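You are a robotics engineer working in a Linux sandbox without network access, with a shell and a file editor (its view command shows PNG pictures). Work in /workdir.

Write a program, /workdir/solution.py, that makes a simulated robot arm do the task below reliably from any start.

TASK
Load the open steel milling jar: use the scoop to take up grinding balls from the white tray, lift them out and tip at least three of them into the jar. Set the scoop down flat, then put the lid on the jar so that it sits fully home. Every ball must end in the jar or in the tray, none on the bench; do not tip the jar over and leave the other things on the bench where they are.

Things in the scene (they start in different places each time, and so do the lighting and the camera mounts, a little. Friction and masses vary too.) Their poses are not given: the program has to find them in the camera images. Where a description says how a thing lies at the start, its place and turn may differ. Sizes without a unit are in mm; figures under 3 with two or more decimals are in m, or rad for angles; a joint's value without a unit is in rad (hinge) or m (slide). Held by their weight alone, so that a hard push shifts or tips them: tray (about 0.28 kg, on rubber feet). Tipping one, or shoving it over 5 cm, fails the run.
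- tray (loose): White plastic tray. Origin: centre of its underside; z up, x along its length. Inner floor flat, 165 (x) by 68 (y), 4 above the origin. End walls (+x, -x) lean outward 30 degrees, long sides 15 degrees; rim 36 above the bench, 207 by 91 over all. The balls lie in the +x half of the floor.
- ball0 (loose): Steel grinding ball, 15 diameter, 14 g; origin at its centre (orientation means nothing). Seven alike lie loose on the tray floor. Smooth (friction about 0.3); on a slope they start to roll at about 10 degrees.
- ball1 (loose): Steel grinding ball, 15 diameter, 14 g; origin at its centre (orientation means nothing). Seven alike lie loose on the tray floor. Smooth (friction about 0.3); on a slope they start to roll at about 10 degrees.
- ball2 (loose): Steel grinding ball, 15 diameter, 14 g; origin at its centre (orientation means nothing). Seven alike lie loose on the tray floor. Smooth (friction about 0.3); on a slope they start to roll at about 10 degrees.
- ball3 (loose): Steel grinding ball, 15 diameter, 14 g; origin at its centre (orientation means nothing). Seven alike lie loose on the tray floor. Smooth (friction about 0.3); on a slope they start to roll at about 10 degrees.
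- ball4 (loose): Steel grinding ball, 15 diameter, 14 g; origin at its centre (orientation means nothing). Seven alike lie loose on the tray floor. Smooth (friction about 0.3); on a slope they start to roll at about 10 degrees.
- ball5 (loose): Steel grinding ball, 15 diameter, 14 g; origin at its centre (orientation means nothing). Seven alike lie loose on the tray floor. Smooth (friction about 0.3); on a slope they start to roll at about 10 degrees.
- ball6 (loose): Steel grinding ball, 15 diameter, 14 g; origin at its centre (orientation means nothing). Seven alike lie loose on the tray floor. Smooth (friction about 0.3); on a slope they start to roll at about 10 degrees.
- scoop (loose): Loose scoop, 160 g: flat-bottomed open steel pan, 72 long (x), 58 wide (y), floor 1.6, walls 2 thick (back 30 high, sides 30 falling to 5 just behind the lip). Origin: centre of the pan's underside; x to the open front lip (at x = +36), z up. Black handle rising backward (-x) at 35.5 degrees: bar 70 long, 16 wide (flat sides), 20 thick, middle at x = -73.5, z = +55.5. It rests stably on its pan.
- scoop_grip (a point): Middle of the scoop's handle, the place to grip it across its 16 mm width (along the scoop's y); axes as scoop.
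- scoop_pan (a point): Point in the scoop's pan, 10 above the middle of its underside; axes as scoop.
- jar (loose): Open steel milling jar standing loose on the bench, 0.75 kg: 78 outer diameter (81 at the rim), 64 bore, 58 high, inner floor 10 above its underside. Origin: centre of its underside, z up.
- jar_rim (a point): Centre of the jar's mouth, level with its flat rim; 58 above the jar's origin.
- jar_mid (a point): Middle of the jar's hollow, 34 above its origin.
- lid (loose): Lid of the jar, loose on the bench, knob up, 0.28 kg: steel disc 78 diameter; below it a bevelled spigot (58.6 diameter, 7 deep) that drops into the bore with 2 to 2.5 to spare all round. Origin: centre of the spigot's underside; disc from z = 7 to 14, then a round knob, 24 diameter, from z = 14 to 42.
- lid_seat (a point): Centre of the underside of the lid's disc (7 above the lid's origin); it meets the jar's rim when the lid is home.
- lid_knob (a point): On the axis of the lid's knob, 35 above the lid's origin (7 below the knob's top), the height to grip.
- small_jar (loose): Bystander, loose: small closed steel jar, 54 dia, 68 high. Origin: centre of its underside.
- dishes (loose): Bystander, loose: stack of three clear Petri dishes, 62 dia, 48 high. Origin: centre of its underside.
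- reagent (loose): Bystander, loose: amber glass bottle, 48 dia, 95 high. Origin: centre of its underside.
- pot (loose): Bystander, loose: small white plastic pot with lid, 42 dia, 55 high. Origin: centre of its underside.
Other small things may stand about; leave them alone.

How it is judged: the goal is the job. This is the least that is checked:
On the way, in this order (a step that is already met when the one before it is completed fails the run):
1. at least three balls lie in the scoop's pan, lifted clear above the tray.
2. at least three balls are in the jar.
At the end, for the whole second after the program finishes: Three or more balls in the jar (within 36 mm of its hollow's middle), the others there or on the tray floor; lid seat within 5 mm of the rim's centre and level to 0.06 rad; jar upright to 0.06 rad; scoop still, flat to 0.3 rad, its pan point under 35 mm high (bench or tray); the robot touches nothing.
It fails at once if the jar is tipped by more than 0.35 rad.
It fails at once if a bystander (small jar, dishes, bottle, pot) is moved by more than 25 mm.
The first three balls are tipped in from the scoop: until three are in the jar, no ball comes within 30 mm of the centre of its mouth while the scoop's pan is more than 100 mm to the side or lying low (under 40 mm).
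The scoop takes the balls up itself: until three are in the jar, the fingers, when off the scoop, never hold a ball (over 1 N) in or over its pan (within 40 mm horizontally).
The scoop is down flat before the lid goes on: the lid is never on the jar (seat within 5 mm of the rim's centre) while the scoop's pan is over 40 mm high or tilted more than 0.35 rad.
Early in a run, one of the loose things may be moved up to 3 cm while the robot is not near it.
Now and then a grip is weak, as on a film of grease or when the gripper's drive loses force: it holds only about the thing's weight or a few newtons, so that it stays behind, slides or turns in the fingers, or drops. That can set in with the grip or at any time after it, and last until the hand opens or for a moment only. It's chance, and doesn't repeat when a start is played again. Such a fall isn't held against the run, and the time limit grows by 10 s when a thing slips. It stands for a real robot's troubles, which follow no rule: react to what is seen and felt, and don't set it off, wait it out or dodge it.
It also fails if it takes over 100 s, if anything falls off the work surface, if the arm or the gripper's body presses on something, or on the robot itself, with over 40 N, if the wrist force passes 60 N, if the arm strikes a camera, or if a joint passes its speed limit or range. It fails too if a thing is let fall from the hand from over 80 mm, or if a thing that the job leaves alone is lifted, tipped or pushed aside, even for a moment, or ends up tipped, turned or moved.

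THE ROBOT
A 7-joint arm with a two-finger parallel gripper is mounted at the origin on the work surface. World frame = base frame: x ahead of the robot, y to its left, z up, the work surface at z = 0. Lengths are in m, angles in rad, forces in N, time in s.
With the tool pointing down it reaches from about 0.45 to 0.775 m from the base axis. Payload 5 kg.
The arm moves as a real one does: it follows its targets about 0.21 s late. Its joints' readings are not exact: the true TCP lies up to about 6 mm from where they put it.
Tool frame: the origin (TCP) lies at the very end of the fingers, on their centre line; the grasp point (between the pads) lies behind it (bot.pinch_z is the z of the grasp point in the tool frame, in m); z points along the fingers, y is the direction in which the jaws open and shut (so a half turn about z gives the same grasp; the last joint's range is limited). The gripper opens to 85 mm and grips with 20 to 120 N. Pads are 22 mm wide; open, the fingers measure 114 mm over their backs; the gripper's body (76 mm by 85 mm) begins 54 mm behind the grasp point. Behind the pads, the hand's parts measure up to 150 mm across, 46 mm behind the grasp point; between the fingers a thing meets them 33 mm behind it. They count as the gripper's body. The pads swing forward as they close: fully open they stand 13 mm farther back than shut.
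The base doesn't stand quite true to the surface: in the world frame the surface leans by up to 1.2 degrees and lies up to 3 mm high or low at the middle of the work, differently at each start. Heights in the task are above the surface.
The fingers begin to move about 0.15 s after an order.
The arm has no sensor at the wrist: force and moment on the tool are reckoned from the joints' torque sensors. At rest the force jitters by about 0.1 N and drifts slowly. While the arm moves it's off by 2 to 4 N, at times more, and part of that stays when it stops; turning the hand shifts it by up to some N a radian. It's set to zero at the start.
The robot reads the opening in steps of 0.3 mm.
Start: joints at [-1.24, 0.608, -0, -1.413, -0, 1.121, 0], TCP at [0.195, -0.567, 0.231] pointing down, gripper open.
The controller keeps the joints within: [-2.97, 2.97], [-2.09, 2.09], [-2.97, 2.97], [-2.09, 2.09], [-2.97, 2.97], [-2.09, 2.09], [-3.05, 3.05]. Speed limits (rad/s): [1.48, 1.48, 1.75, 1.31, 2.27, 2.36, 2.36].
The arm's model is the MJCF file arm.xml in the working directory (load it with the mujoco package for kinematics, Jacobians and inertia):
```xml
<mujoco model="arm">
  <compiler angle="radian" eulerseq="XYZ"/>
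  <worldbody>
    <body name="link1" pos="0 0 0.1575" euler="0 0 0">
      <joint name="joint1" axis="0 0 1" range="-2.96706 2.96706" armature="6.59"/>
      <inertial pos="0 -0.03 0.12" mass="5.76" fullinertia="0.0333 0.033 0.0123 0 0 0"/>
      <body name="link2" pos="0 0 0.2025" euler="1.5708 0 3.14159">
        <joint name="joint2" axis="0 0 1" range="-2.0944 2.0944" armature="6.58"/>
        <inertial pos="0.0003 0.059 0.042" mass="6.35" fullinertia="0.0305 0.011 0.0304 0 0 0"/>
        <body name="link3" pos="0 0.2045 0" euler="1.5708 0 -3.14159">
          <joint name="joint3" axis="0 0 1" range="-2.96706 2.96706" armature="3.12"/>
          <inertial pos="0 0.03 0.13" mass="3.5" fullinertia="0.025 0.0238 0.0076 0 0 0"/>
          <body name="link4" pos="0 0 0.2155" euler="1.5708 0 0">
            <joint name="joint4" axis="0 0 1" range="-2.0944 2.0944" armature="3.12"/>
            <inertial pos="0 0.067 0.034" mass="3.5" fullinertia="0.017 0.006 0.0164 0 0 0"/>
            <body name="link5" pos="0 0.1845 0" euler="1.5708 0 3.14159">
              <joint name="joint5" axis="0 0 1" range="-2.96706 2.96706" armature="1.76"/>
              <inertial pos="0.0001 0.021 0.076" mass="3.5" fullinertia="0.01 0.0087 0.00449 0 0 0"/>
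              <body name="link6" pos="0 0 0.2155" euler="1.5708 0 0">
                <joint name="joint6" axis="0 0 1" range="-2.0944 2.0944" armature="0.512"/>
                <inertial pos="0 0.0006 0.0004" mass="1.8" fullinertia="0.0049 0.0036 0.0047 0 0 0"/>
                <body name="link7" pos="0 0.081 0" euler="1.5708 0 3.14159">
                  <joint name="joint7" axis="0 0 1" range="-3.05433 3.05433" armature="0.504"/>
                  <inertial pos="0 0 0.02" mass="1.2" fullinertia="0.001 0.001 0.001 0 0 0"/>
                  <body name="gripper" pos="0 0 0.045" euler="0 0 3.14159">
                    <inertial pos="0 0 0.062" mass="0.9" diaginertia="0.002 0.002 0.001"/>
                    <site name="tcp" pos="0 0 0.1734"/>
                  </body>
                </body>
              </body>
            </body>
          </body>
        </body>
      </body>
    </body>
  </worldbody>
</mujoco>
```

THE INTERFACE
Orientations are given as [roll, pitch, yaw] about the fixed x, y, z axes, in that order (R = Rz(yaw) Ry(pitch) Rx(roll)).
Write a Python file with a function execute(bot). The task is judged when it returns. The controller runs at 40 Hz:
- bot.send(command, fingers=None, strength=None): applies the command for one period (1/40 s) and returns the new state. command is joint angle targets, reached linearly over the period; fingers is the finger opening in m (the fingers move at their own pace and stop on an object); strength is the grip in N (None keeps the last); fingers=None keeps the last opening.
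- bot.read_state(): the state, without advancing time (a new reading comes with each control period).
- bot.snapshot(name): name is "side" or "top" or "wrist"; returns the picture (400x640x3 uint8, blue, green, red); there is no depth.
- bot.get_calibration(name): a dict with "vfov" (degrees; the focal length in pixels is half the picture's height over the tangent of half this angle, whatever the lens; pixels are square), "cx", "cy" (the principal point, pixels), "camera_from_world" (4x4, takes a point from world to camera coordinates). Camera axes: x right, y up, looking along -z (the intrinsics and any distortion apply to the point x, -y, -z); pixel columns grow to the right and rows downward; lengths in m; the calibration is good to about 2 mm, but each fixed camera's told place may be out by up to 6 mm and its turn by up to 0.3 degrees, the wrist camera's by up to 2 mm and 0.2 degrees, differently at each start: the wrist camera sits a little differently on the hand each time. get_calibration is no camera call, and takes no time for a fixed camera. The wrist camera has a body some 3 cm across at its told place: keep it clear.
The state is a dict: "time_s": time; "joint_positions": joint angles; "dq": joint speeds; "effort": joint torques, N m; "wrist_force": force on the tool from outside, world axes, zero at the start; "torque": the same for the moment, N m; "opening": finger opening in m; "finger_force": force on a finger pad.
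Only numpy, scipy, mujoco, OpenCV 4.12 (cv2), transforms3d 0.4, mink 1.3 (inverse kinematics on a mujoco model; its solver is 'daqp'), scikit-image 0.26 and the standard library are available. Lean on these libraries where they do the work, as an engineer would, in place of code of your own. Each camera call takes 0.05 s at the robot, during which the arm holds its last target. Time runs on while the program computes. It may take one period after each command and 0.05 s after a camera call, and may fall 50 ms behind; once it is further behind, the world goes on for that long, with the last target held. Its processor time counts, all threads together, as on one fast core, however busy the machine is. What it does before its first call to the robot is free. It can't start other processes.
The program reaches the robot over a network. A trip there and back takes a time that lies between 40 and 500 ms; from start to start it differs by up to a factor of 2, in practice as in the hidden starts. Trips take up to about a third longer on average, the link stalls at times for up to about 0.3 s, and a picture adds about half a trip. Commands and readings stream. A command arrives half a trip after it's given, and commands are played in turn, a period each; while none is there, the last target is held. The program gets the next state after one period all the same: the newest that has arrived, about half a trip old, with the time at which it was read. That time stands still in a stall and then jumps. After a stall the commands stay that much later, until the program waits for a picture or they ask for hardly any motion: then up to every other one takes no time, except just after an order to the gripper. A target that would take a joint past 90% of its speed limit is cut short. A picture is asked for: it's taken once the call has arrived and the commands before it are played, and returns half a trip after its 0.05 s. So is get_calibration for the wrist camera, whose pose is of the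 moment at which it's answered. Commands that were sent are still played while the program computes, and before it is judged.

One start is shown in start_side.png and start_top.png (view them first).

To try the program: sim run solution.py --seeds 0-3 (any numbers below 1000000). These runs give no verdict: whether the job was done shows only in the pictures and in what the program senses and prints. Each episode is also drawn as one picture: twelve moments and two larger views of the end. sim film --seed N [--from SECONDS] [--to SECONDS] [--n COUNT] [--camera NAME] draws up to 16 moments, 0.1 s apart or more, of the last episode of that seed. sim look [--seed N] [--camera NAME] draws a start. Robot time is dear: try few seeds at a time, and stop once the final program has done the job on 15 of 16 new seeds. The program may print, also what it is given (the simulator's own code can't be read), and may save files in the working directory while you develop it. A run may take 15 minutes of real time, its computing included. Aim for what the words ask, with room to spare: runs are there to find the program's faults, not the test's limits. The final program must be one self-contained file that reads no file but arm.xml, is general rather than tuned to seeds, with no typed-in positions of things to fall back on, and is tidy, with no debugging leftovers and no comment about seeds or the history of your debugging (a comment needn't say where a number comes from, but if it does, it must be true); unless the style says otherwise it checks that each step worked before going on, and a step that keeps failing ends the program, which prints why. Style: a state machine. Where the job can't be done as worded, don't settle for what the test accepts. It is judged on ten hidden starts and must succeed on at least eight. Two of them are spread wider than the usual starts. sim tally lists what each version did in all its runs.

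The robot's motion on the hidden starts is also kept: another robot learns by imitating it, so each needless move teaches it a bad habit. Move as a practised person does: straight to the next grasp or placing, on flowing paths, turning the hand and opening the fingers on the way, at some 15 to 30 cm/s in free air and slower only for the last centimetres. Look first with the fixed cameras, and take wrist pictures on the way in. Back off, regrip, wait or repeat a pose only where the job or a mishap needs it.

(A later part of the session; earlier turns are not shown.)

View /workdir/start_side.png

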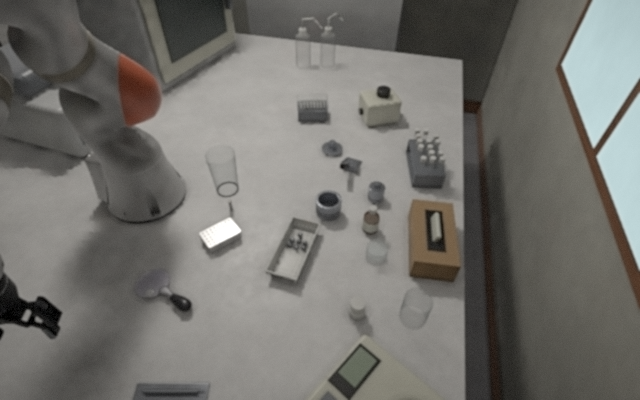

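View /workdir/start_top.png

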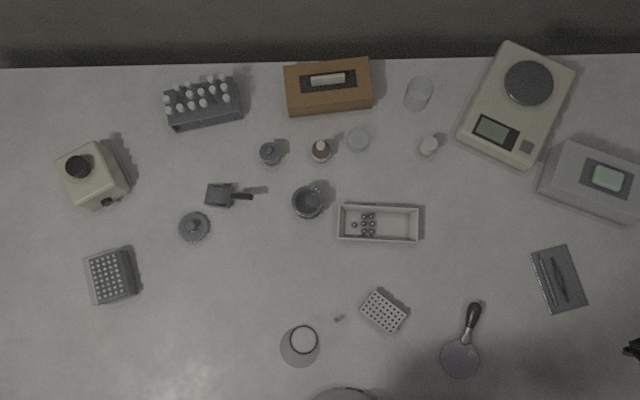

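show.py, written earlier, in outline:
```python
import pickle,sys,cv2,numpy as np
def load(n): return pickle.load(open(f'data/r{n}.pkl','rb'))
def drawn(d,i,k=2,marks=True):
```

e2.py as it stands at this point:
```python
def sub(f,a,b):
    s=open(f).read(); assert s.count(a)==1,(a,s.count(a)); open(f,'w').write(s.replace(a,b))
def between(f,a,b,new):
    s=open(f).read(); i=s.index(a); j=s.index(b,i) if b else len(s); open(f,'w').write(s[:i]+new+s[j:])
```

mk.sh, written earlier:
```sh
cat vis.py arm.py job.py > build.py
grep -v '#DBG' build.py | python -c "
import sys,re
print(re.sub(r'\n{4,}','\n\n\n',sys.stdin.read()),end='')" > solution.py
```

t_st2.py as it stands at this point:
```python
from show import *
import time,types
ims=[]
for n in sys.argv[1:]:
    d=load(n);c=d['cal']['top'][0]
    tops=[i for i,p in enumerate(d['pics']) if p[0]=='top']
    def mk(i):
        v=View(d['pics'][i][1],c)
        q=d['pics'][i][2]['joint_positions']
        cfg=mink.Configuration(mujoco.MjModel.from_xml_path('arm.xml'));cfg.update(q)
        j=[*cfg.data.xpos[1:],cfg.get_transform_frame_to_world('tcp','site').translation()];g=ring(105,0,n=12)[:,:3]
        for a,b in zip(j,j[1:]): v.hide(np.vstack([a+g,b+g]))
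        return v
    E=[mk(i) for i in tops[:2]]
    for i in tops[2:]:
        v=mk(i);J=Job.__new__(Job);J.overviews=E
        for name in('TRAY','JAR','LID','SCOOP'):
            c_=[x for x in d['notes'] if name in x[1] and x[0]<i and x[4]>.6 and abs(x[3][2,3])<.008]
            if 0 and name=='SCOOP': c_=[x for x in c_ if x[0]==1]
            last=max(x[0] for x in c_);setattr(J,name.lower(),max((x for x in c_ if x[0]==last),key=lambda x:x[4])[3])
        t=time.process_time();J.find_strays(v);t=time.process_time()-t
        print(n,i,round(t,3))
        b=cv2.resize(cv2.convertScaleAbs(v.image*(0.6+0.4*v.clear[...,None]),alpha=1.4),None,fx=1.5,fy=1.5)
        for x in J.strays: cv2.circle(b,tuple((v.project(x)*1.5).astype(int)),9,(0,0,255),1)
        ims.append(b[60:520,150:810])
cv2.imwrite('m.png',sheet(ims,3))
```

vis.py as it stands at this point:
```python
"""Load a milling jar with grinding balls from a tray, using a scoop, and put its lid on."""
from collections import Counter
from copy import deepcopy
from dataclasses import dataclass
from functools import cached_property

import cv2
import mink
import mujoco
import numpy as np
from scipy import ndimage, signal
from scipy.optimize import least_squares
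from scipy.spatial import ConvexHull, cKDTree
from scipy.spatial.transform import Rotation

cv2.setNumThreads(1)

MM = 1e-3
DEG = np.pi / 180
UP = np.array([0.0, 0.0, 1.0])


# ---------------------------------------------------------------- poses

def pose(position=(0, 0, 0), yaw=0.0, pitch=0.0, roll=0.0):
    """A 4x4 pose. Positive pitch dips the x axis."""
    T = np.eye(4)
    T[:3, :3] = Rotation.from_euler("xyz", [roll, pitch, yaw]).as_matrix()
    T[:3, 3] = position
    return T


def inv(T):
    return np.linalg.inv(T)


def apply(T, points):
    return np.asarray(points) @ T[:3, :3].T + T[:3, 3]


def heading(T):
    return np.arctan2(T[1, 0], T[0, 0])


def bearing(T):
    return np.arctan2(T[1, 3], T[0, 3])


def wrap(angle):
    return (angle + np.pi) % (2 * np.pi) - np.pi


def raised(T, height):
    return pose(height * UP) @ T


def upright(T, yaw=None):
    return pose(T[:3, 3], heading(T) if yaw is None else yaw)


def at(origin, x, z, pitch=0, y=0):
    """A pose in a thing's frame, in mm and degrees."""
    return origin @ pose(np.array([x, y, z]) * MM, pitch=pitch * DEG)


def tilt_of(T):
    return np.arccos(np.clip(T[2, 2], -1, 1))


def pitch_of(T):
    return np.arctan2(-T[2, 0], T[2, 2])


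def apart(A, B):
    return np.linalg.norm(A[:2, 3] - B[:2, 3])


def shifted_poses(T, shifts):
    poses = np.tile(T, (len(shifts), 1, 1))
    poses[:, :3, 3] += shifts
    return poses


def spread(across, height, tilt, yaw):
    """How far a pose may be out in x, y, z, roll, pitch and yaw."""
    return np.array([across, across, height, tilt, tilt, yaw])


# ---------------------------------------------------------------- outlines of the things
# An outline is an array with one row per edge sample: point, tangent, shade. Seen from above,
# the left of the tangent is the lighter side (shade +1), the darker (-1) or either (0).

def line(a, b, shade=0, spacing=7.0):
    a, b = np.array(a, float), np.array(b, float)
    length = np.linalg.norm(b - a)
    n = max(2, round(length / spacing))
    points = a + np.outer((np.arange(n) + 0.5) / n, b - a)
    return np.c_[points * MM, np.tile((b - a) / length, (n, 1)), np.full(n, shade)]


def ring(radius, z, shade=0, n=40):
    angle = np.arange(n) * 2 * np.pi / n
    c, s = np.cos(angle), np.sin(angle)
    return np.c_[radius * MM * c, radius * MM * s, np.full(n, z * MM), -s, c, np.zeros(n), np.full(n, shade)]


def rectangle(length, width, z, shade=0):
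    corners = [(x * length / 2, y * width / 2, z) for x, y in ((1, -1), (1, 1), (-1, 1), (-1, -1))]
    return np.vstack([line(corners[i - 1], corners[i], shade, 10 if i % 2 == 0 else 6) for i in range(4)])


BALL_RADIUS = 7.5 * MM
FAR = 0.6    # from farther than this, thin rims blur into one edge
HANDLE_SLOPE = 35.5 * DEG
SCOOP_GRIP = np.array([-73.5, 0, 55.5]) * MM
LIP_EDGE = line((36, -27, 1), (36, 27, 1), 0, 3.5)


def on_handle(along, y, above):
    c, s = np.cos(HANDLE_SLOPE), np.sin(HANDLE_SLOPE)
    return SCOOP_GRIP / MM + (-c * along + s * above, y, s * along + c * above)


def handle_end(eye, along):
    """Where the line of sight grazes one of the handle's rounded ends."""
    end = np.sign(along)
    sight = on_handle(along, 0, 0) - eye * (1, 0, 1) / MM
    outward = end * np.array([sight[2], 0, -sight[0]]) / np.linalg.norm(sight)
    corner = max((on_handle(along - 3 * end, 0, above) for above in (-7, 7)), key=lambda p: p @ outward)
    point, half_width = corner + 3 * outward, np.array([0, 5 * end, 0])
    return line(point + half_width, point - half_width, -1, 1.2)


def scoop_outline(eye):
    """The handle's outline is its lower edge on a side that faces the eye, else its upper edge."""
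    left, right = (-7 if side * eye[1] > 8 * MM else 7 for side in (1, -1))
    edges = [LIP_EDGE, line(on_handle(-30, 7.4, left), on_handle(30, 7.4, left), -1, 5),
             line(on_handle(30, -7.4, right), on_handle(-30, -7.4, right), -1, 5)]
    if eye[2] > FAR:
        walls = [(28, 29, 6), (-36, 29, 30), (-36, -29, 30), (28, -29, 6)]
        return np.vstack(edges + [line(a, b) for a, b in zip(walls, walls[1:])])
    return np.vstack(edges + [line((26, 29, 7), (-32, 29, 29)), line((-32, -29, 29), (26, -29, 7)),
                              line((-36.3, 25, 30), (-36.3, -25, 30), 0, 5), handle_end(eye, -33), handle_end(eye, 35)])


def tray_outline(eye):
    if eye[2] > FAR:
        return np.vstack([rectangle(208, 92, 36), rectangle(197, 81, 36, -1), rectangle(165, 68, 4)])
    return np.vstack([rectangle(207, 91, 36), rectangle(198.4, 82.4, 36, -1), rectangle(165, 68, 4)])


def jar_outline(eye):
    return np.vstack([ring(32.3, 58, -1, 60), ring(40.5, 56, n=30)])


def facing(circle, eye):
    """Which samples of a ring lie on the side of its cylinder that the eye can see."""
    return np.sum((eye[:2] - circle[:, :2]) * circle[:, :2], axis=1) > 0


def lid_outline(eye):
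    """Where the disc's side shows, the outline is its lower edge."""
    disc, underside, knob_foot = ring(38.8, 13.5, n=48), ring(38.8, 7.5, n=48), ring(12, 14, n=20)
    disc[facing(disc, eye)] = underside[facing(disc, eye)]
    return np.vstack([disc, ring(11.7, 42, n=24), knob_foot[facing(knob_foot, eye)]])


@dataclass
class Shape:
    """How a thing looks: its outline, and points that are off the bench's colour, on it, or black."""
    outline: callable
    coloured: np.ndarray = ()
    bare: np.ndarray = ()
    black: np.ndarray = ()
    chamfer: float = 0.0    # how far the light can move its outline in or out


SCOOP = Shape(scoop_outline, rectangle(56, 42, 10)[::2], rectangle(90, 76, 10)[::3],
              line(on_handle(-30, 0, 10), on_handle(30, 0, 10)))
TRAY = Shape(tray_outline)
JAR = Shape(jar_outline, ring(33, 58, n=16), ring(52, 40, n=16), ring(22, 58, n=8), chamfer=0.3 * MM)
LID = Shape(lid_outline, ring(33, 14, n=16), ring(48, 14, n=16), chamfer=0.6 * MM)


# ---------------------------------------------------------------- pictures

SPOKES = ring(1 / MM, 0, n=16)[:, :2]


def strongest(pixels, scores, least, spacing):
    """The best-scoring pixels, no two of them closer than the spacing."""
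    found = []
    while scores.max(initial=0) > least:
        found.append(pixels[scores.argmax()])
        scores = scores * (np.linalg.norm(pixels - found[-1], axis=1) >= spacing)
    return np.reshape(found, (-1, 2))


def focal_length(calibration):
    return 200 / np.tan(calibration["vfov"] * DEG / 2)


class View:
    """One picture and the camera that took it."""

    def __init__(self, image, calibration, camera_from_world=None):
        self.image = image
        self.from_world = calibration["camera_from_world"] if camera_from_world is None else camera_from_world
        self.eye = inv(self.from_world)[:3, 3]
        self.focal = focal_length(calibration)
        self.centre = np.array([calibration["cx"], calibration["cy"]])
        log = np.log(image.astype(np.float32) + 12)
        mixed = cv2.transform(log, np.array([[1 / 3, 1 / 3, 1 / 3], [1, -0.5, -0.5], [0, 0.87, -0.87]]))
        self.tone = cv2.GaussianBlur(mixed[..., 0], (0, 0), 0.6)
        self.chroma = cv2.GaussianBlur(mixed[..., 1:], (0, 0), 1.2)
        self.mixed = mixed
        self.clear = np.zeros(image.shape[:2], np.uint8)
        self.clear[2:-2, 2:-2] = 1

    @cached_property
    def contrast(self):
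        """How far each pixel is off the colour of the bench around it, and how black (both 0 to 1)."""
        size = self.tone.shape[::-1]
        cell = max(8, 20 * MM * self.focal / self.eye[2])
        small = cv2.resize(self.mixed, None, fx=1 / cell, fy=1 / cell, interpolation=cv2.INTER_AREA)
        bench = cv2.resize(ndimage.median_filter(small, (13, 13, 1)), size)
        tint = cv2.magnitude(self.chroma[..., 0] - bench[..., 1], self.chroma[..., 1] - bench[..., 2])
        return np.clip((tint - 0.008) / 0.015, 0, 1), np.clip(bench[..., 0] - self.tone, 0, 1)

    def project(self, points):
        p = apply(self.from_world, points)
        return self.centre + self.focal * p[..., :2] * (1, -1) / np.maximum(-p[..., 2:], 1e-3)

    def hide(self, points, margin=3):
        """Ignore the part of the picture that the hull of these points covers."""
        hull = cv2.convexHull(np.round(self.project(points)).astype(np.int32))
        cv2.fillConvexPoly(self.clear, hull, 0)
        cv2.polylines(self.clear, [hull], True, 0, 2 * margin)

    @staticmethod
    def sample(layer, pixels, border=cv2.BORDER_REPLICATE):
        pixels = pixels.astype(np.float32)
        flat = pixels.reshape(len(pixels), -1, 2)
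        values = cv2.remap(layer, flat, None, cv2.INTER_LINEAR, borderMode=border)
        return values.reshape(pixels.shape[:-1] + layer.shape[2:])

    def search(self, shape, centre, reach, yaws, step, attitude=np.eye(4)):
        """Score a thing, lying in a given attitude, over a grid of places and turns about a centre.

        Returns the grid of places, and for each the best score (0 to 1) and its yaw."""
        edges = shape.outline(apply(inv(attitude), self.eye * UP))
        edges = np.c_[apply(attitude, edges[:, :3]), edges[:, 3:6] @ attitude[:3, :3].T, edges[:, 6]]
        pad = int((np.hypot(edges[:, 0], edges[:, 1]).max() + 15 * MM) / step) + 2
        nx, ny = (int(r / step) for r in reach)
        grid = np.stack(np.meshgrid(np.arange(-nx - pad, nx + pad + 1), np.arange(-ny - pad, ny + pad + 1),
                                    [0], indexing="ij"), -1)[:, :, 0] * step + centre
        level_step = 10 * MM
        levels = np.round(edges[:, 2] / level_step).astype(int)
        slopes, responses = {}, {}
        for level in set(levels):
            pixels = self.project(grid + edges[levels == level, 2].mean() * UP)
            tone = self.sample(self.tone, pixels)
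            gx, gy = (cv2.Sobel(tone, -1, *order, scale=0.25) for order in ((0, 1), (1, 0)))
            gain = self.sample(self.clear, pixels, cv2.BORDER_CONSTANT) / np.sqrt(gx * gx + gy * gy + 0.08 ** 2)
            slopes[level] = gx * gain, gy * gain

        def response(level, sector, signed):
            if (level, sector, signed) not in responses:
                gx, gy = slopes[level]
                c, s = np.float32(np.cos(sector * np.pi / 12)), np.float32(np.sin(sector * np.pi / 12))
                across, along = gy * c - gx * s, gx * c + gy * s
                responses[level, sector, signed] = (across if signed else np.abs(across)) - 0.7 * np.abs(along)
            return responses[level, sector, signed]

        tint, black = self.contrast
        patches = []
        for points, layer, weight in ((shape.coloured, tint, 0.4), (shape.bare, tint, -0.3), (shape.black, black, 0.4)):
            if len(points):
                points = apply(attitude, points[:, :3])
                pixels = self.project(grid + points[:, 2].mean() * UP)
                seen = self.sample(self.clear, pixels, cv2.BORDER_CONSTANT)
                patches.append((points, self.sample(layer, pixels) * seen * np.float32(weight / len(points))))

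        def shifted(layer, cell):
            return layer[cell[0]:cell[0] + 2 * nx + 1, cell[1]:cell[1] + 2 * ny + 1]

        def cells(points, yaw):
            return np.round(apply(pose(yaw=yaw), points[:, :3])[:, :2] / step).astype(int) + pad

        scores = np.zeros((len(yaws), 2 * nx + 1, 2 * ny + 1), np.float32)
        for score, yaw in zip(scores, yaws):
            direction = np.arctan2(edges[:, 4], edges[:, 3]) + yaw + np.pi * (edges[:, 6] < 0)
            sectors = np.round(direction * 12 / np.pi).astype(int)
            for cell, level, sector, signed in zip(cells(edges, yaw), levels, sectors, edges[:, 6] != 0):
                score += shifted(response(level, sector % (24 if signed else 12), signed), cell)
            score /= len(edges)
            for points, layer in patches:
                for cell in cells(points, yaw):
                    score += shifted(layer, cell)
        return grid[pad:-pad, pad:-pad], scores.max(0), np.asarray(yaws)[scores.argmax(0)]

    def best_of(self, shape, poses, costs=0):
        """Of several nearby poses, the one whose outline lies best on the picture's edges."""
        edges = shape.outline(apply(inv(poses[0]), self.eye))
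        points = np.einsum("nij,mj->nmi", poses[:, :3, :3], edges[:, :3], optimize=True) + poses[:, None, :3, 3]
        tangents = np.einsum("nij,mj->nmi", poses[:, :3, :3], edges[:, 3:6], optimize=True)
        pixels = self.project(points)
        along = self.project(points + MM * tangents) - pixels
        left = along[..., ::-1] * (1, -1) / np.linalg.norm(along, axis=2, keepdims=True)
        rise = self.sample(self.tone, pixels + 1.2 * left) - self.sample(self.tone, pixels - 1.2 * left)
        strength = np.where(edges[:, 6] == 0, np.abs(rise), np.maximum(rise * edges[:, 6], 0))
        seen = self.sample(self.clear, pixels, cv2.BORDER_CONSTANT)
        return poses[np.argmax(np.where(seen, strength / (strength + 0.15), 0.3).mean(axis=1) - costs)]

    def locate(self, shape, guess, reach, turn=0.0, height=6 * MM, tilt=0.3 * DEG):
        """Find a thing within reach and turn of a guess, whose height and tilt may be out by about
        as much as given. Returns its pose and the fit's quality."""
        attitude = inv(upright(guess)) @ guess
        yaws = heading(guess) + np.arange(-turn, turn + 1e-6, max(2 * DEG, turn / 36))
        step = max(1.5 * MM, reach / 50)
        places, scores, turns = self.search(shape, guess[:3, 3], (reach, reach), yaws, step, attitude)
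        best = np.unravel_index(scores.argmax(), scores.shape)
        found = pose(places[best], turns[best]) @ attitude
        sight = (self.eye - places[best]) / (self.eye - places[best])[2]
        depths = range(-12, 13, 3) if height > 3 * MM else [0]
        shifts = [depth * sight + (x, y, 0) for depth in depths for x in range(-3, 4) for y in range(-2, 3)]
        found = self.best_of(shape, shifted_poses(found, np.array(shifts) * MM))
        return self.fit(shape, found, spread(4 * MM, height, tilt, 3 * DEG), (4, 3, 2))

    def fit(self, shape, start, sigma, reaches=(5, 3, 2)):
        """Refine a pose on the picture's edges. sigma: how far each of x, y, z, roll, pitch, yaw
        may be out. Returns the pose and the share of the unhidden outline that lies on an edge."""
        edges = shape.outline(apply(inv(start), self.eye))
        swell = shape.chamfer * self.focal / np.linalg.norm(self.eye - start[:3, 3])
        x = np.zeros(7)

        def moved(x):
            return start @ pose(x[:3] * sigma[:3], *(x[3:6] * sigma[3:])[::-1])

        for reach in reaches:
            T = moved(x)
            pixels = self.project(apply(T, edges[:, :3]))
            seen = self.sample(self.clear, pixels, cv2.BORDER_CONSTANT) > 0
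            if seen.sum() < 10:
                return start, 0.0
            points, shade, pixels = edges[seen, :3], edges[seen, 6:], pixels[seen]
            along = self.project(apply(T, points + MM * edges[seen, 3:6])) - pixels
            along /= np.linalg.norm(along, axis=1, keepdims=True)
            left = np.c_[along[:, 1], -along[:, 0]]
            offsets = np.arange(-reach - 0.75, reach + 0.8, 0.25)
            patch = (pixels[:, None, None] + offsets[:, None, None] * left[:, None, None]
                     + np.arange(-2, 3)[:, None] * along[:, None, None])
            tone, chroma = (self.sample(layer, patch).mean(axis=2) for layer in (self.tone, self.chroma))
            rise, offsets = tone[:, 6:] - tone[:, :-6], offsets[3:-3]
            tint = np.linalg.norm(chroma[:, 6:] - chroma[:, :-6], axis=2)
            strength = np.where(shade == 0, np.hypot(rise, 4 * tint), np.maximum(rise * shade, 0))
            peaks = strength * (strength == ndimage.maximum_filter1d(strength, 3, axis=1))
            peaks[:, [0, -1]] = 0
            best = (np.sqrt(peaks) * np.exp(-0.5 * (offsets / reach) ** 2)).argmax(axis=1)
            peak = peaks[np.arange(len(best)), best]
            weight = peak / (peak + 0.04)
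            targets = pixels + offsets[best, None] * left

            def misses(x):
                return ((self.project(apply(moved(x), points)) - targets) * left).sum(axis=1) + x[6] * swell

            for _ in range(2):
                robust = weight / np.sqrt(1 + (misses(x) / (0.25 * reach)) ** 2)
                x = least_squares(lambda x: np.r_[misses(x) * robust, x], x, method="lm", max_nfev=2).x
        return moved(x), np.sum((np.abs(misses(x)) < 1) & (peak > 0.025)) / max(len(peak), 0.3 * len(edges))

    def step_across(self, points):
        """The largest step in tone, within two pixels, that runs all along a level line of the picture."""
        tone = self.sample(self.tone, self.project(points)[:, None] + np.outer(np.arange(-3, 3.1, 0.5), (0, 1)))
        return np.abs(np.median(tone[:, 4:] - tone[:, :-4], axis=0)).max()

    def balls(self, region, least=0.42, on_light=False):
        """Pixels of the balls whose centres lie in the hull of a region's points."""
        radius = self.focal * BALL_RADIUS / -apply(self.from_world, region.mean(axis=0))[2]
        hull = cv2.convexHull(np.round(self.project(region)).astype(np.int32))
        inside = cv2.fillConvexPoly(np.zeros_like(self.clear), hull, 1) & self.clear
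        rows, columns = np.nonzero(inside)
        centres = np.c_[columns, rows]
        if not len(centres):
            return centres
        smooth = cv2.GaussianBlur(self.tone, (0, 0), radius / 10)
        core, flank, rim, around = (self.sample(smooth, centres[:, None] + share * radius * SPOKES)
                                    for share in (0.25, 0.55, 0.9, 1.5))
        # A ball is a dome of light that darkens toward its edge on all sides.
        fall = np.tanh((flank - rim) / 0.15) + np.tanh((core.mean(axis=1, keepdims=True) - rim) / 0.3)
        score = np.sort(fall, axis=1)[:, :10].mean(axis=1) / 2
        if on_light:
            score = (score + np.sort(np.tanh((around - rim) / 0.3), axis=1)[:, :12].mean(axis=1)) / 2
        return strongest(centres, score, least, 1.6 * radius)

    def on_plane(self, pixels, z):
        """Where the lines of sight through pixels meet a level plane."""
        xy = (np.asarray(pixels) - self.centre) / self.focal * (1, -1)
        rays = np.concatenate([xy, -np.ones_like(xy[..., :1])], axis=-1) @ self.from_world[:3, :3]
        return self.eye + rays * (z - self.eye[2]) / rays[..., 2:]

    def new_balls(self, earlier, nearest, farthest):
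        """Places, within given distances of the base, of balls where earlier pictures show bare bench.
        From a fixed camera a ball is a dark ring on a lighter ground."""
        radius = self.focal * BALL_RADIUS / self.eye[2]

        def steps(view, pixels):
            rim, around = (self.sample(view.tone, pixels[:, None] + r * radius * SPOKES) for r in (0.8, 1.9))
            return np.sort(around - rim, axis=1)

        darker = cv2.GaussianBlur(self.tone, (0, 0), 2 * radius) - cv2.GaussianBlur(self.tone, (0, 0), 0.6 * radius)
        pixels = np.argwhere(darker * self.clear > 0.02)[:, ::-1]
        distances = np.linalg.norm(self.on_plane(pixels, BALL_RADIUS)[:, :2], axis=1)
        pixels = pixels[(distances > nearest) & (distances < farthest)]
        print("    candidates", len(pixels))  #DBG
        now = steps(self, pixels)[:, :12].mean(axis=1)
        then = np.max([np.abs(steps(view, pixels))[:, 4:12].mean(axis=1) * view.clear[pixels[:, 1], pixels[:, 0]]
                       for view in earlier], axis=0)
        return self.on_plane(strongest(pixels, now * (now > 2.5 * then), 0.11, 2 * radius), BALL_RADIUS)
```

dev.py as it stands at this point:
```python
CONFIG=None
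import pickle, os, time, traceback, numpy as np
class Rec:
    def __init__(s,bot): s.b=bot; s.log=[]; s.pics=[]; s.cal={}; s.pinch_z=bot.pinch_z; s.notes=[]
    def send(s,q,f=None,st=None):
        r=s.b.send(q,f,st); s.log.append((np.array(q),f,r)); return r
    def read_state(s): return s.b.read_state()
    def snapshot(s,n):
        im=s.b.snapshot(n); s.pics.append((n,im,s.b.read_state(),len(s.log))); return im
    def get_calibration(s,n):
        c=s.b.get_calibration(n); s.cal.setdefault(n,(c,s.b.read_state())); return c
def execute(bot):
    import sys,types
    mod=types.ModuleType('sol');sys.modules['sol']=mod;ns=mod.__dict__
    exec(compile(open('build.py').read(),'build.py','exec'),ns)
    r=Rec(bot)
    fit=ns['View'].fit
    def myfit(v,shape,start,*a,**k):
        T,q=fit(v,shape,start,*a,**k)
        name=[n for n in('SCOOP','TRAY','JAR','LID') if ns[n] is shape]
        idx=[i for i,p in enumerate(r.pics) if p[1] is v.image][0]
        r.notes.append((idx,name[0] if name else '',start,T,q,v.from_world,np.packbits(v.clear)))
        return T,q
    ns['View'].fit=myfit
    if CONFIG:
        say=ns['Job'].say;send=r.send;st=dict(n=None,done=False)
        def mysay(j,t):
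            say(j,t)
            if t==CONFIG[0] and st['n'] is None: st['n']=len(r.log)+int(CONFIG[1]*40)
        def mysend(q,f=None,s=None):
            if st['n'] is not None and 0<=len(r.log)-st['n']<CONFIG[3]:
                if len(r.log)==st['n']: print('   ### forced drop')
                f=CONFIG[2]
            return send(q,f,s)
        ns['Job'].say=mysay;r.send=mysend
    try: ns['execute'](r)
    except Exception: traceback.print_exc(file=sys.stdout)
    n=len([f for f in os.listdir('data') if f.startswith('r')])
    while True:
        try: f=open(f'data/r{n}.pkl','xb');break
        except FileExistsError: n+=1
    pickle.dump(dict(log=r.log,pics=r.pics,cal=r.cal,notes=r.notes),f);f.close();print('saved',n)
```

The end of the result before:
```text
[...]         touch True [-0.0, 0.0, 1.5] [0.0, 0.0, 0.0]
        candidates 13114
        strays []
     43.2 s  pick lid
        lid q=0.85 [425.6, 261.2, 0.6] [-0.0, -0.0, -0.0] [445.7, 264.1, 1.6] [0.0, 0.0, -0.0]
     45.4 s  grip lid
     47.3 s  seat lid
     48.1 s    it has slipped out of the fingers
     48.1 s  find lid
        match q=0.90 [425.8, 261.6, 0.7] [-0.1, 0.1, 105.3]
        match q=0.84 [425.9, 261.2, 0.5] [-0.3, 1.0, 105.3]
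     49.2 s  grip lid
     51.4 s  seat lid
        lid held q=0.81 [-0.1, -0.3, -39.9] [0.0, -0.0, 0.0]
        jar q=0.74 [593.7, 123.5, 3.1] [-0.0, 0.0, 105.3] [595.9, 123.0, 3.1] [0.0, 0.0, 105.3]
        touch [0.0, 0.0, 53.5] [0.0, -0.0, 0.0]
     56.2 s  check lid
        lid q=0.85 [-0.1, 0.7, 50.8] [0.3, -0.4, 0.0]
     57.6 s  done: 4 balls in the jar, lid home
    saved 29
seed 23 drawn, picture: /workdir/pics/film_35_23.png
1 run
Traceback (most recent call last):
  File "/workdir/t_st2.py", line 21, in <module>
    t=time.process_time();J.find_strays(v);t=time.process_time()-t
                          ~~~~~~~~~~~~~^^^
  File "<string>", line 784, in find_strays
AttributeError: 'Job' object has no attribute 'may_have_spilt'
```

```bash
cd /workdir && sed -i 's/J.overviews=E/J.overviews=E;J.may_have_spilt=int(n) in (12,14)/' t_st2.py; python t_st2.py 9 12 14 20 23 | cut -c1-170; python - <<'EOF'
from show import *
d=load(29);print([(round(l[2]['time_s'],1),l[1],round(l[2]['finger_force'],1),round(l[2]['opening']*1e3,1)) for l in d['log'] if 9<l[2]['time_s']<12][::8])
EOF
```

```text
    candidates 12266
    strays []
9 8 0.171
    candidates 13998
    strays [[0.548, 0.367, 0.008], [0.547, -0.166, 0.008], [0.56, 0.106, 0.008], [0.397, 0.073, 0.008]]
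12 8 0.223
    candidates 12628
    strays []
12 19 0.191
    candidates 14499
    strays [[0.575, 0.199, 0.008], [0.454, 0.095, 0.008], [0.57, -0.133, 0.008], [0.681, -0.028, 0.008], [0.525, 0.01, 0.008], [0.488, 0.191, 0.008]]
14 8 0.215
    candidates 12762
    strays [[0.681, -0.028, 0.008]]
14 22 0.183
    candidates 11477
    strays []
20 7 0.158
    candidates 13568
    strays []
23 7 0.186
[(9.0, 0.0157, 52.0, 15.3), (9.2, 0.0157, 52.0, 15.3), (9.4, 0.0157, 52.0, 15.3), (9.9, 0.0157, 16.5, 15.6), (10.5, 0.0157, 16.5, 15.6), (10.7, 0.0157, 16.5, 15.6), (10.8, 0.0157, 16.5, 15.6), (11.1, 0.0157, 16.5, 15.6), (11.2, 0.0157, 16.5, 15.6), (11.5, 0, 16.5, 15.6), (11.7, 0, 16.5, 15.6), (11.9, 0, 51.3, 15.3)]
```

```bash
cd /workdir && python - <<'EOF'
from e2 import *
sub('vis.py','''(distances < farthest)]
''','''(distances < farthest)][:32000]    # as many as cv2.remap takes
''')
EOF
bash mk.sh; sed 's/                f=CONFIG\[2\]/                if f==0: f=CONFIG[2]/; 1s/.*/CONFIG=("enter tray",1.5,.01586,200)/' dev.py > dev_a.py; sim run dev_a.py --seeds 24 | grep -v "^    \["
```

```text
seed 24: ran (46.09 s, 0.97 s of it while the program computed)
  peaks (forces smoothed over 0.04 s; joint_speed as a share of its limit): {'wrist_N': 6.99, 'joint_speed': 0.53}
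  printed:
      0.1 s  survey
        tray 0.94 [552.3, -225.5, 0.0] [0.0, 0.0, 90.1]
        jar 0.94 [501.3, 40.2, 0.0] [0.0, 0.0, 0.0]
        scoop 0.82 [605.7, 322.8, 0.0] [0.0, 0.0, 91.6]
        lid 0.87 [407.8, 391.3, 0.0] [0.0, 0.0, -0.0]
      0.3 s  pick scoop
        scoop q=0.77 [627.7, 320.7, 7.3] [0.0, -0.1, 94.6]
      5.2 s  grip scoop
        tray top q=0.79 [552.3, -226.3, -0.2] [0.1, -0.1, 90.3]
      7.1 s  enter tray
       ### forced drop
      8.9 s    something moved in the fingers
      8.9 s  check scoop
      9.3 s    the scoop is slipping
      9.3 s  lay scoop down
        held True slid=False load=0 [24.4, -0.7, -17.8] [-0.0, 9.7, -0.1]
        held True slid=False load=0 [24.4, -0.7, -17.9] [-0.1, 9.6, -0.0]
     14.2 s  check scoop down
        down q=0.91 [0.9, 4.1, 0.3] [0.1, -0.2, 1.3] []
     14.6 s  grip scoop
     16.0 s  enter tray
        held True slid=False load=0 [36.1, 0.0, -0.1] [-0.1, -0.1, -0.5]
        tray q=0.93 [558.5, -225.5, -5.4] [-0.0, -0.1, 90.9]
        touch [-6.1, -0.1, 5.0] [-0.0, 5.0, -0.0]
     21.9 s  scoop balls
        held True slid=False load=6 [36.0, 0.3, -0.4] [-0.1, 0.1, -0.6]
     25.5 s    6 balls in the pan
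     25.5 s  pour
        held True slid=False load=6 [36.8, 1.1, -0.2] [-0.1, -0.2, -0.1]
        jar q=0.84 [505.6, 41.7, 0.7] [-0.0, -0.0, 91.4] [501.3, 40.2, 0.6] [0.0, 0.0, 91.4]
        held True slid=False load=0 [35.7, 1.6, -0.3] [-0.1, -0.2, 0.1]
     30.4 s    6 tipped in, 5 to be seen past the lip
     30.4 s  park scoop
        touch True [0.0, -0.0, 1.9] [-0.0, -0.0, -0.0]
        candidates 12585
        strays []
     34.0 s  pick lid
        lid q=0.79 [407.4, 387.7, 6.2] [0.0, -0.1, -0.0] [407.8, 391.3, 7.7] [0.0, 0.0, -0.0]
     36.1 s  grip lid
     38.0 s  seat lid
        lid held q=0.93 [0.1, 1.2, -42.5] [-0.0, -0.1, -0.0]
        jar q=0.94 [503.8, 39.5, 0.7] [-0.0, -0.0, 94.4] [505.6, 41.7, 0.7] [0.0, 0.0, 94.4]
        touch [-0.0, 0.0, 53.5] [0.0, 0.0, 0.0]
     43.2 s  check lid
        lid q=0.95 [1.8, 0.3, 51.7] [-1.2, -2.1, 0.0]
     44.6 s  done: 6 balls in the jar, lid home
    saved 30
seed 24 drawn, picture: /workdir/pics/film_36_24.png
1 run
```

```bash
cd /workdir && bash mk.sh && grep -c "DBG\|TMP\|fmt(" solution.py; md5sum solution.py; sim run solution.py --seeds 100-103
```

```text
0
caceb4a8025f7925464b8fdbae020707  solution.py
seed 100: ran (37.7 s, 1.4 s of it while the program computed)
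  peaks (forces smoothed over 0.04 s; joint_speed as a share of its limit): {'wrist_N': 25.14, 'joint_speed': 0.56}
  printed:
      0.1 s  survey
      0.3 s  pick scoop
      5.5 s  grip scoop
      7.5 s  enter tray
     13.2 s  scoop balls
     16.8 s    6 balls in the pan
     16.8 s  pour
     22.1 s    6 tipped in, 4 to be seen past the lip
     22.1 s  park scoop
     25.8 s  pick lid
     28.0 s  grip lid
     29.9 s  seat lid
     34.9 s  check lid
     36.3 s  done: 6 balls in the jar, lid home
seed 101: ran (42.19 s, 1.46 s of it while the program computed)
  peaks (forces smoothed over 0.04 s; joint_speed as a share of its limit): {'wrist_N': 38.36, 'joint_speed': 0.65}
  printed:
      0.1 s  survey
      0.4 s  pick scoop
      5.4 s  grip scoop
      7.5 s  enter tray
      8.6 s    something moved in the fingers
      8.6 s  check scoop
      9.2 s  enter tray
     14.4 s  scoop balls
     18.0 s    6 balls in the pan
     18.0 s  pour
     23.4 s    6 tipped in, 2 to be seen past the lip
     23.4 s  park scoop
     27.1 s  check scoop down
     27.5 s  pick lid
     29.9 s  grip lid
     31.9 s  seat lid
     32.6 s    it has slipped out of the fingers
     32.6 s  find lid
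     33.7 s  grip lid
     35.8 s  seat lid
     39.4 s  check lid
     40.8 s  done: 6 balls in the jar, lid home
seed 102: ran (49.77 s, 1.32 s of it while the program computed)
  peaks (forces smoothed over 0.04 s; joint_speed as a share of its limit): {'wrist_N': 23.41, 'joint_speed': 0.66}
  printed:
      0.1 s  survey
      0.4 s  pick scoop
      5.5 s  grip scoop
      7.7 s  enter tray
      7.9 s    the scoop is slipping
      7.9 s  lay scoop down
      8.5 s  check scoop down
      9.0 s  grip scoop
     10.2 s  enter tray
     11.9 s    something moved in the fingers
     11.9 s  check scoop
     12.5 s    the scoop is slipping
     12.5 s  lay scoop down
     17.4 s  check scoop down
     17.9 s  grip scoop
     19.3 s  enter tray
     24.9 s  scoop balls
     28.6 s    5 balls in the pan
     28.6 s  pour
     33.4 s    5 tipped in, 3 to be seen past the lip
     33.4 s  park scoop
     37.1 s  pick lid
     39.3 s  grip lid
     41.3 s  seat lid
     46.9 s  check lid
     48.4 s  done: 5 balls in the jar, lid home
seed 103: ran (43.28 s, 1.24 s of it while the program computed)
  peaks (forces smoothed over 0.04 s; joint_speed as a share of its limit): {'wrist_N': 17.24, 'joint_speed': 0.72}
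  printed:
      0.1 s  survey
      0.3 s  pick scoop
      5.3 s  grip scoop
      7.4 s  enter tray
      8.0 s    something moved in the fingers
      8.0 s  check scoop
      8.3 s  enter tray
     14.0 s  scoop balls
     17.6 s    5 balls in the pan
     17.6 s  pour
     23.3 s    5 tipped in, 1 to be seen past the lip
     23.3 s  park scoop
     28.1 s  pick lid
     29.9 s  grip lid
     31.8 s  seat lid
     32.5 s    it has slipped out of the fingers
     32.5 s  find lid
     33.7 s  grip lid
     35.7 s  seat lid
     40.5 s  check lid
     41.9 s  done: 5 balls in the jar, lid home
seed 100 drawn, picture: /workdir/pics/film_40_100.png
seed 101 drawn, picture: /workdir/pics/film_40_101.png
seed 102 drawn, picture: /workdir/pics/film_40_102.png
seed 103 drawn, picture: /workdir/pics/film_40_103.png
4 run
```

View /workdir/pics/film_40_101.png

```bash
cd /workdir && cat > ends.py <<'EOF'
import sys,glob,cv2,numpy as np
ims=[]
for s in sys.argv[1:]:
    f=max(glob.glob(f'pics/film_*_{s}.png'),key=lambda f:int(f.split('_')[1]));m=cv2.imread(f)[675:]
    m=cv2.convertScaleAbs(np.hstack([m[:330,130:470],m[20:350,660:1160]]),alpha=1.25);m=cv2.resize(m,None,fx=1.15,fy=1.15,interpolation=2);cv2.putText(m,s,(5,22),0,.8,(0,255,255),2);ims.append(m)
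ims+=[ims[0]*0]*(len(ims)%2)
cv2.imwrite('m.png',np.vstack([np.hstack(ims[i:i+2]) for i in range(0,len(ims),2)]))
EOF
python ends.py 100 101 102 103
```

View /workdir/m.png

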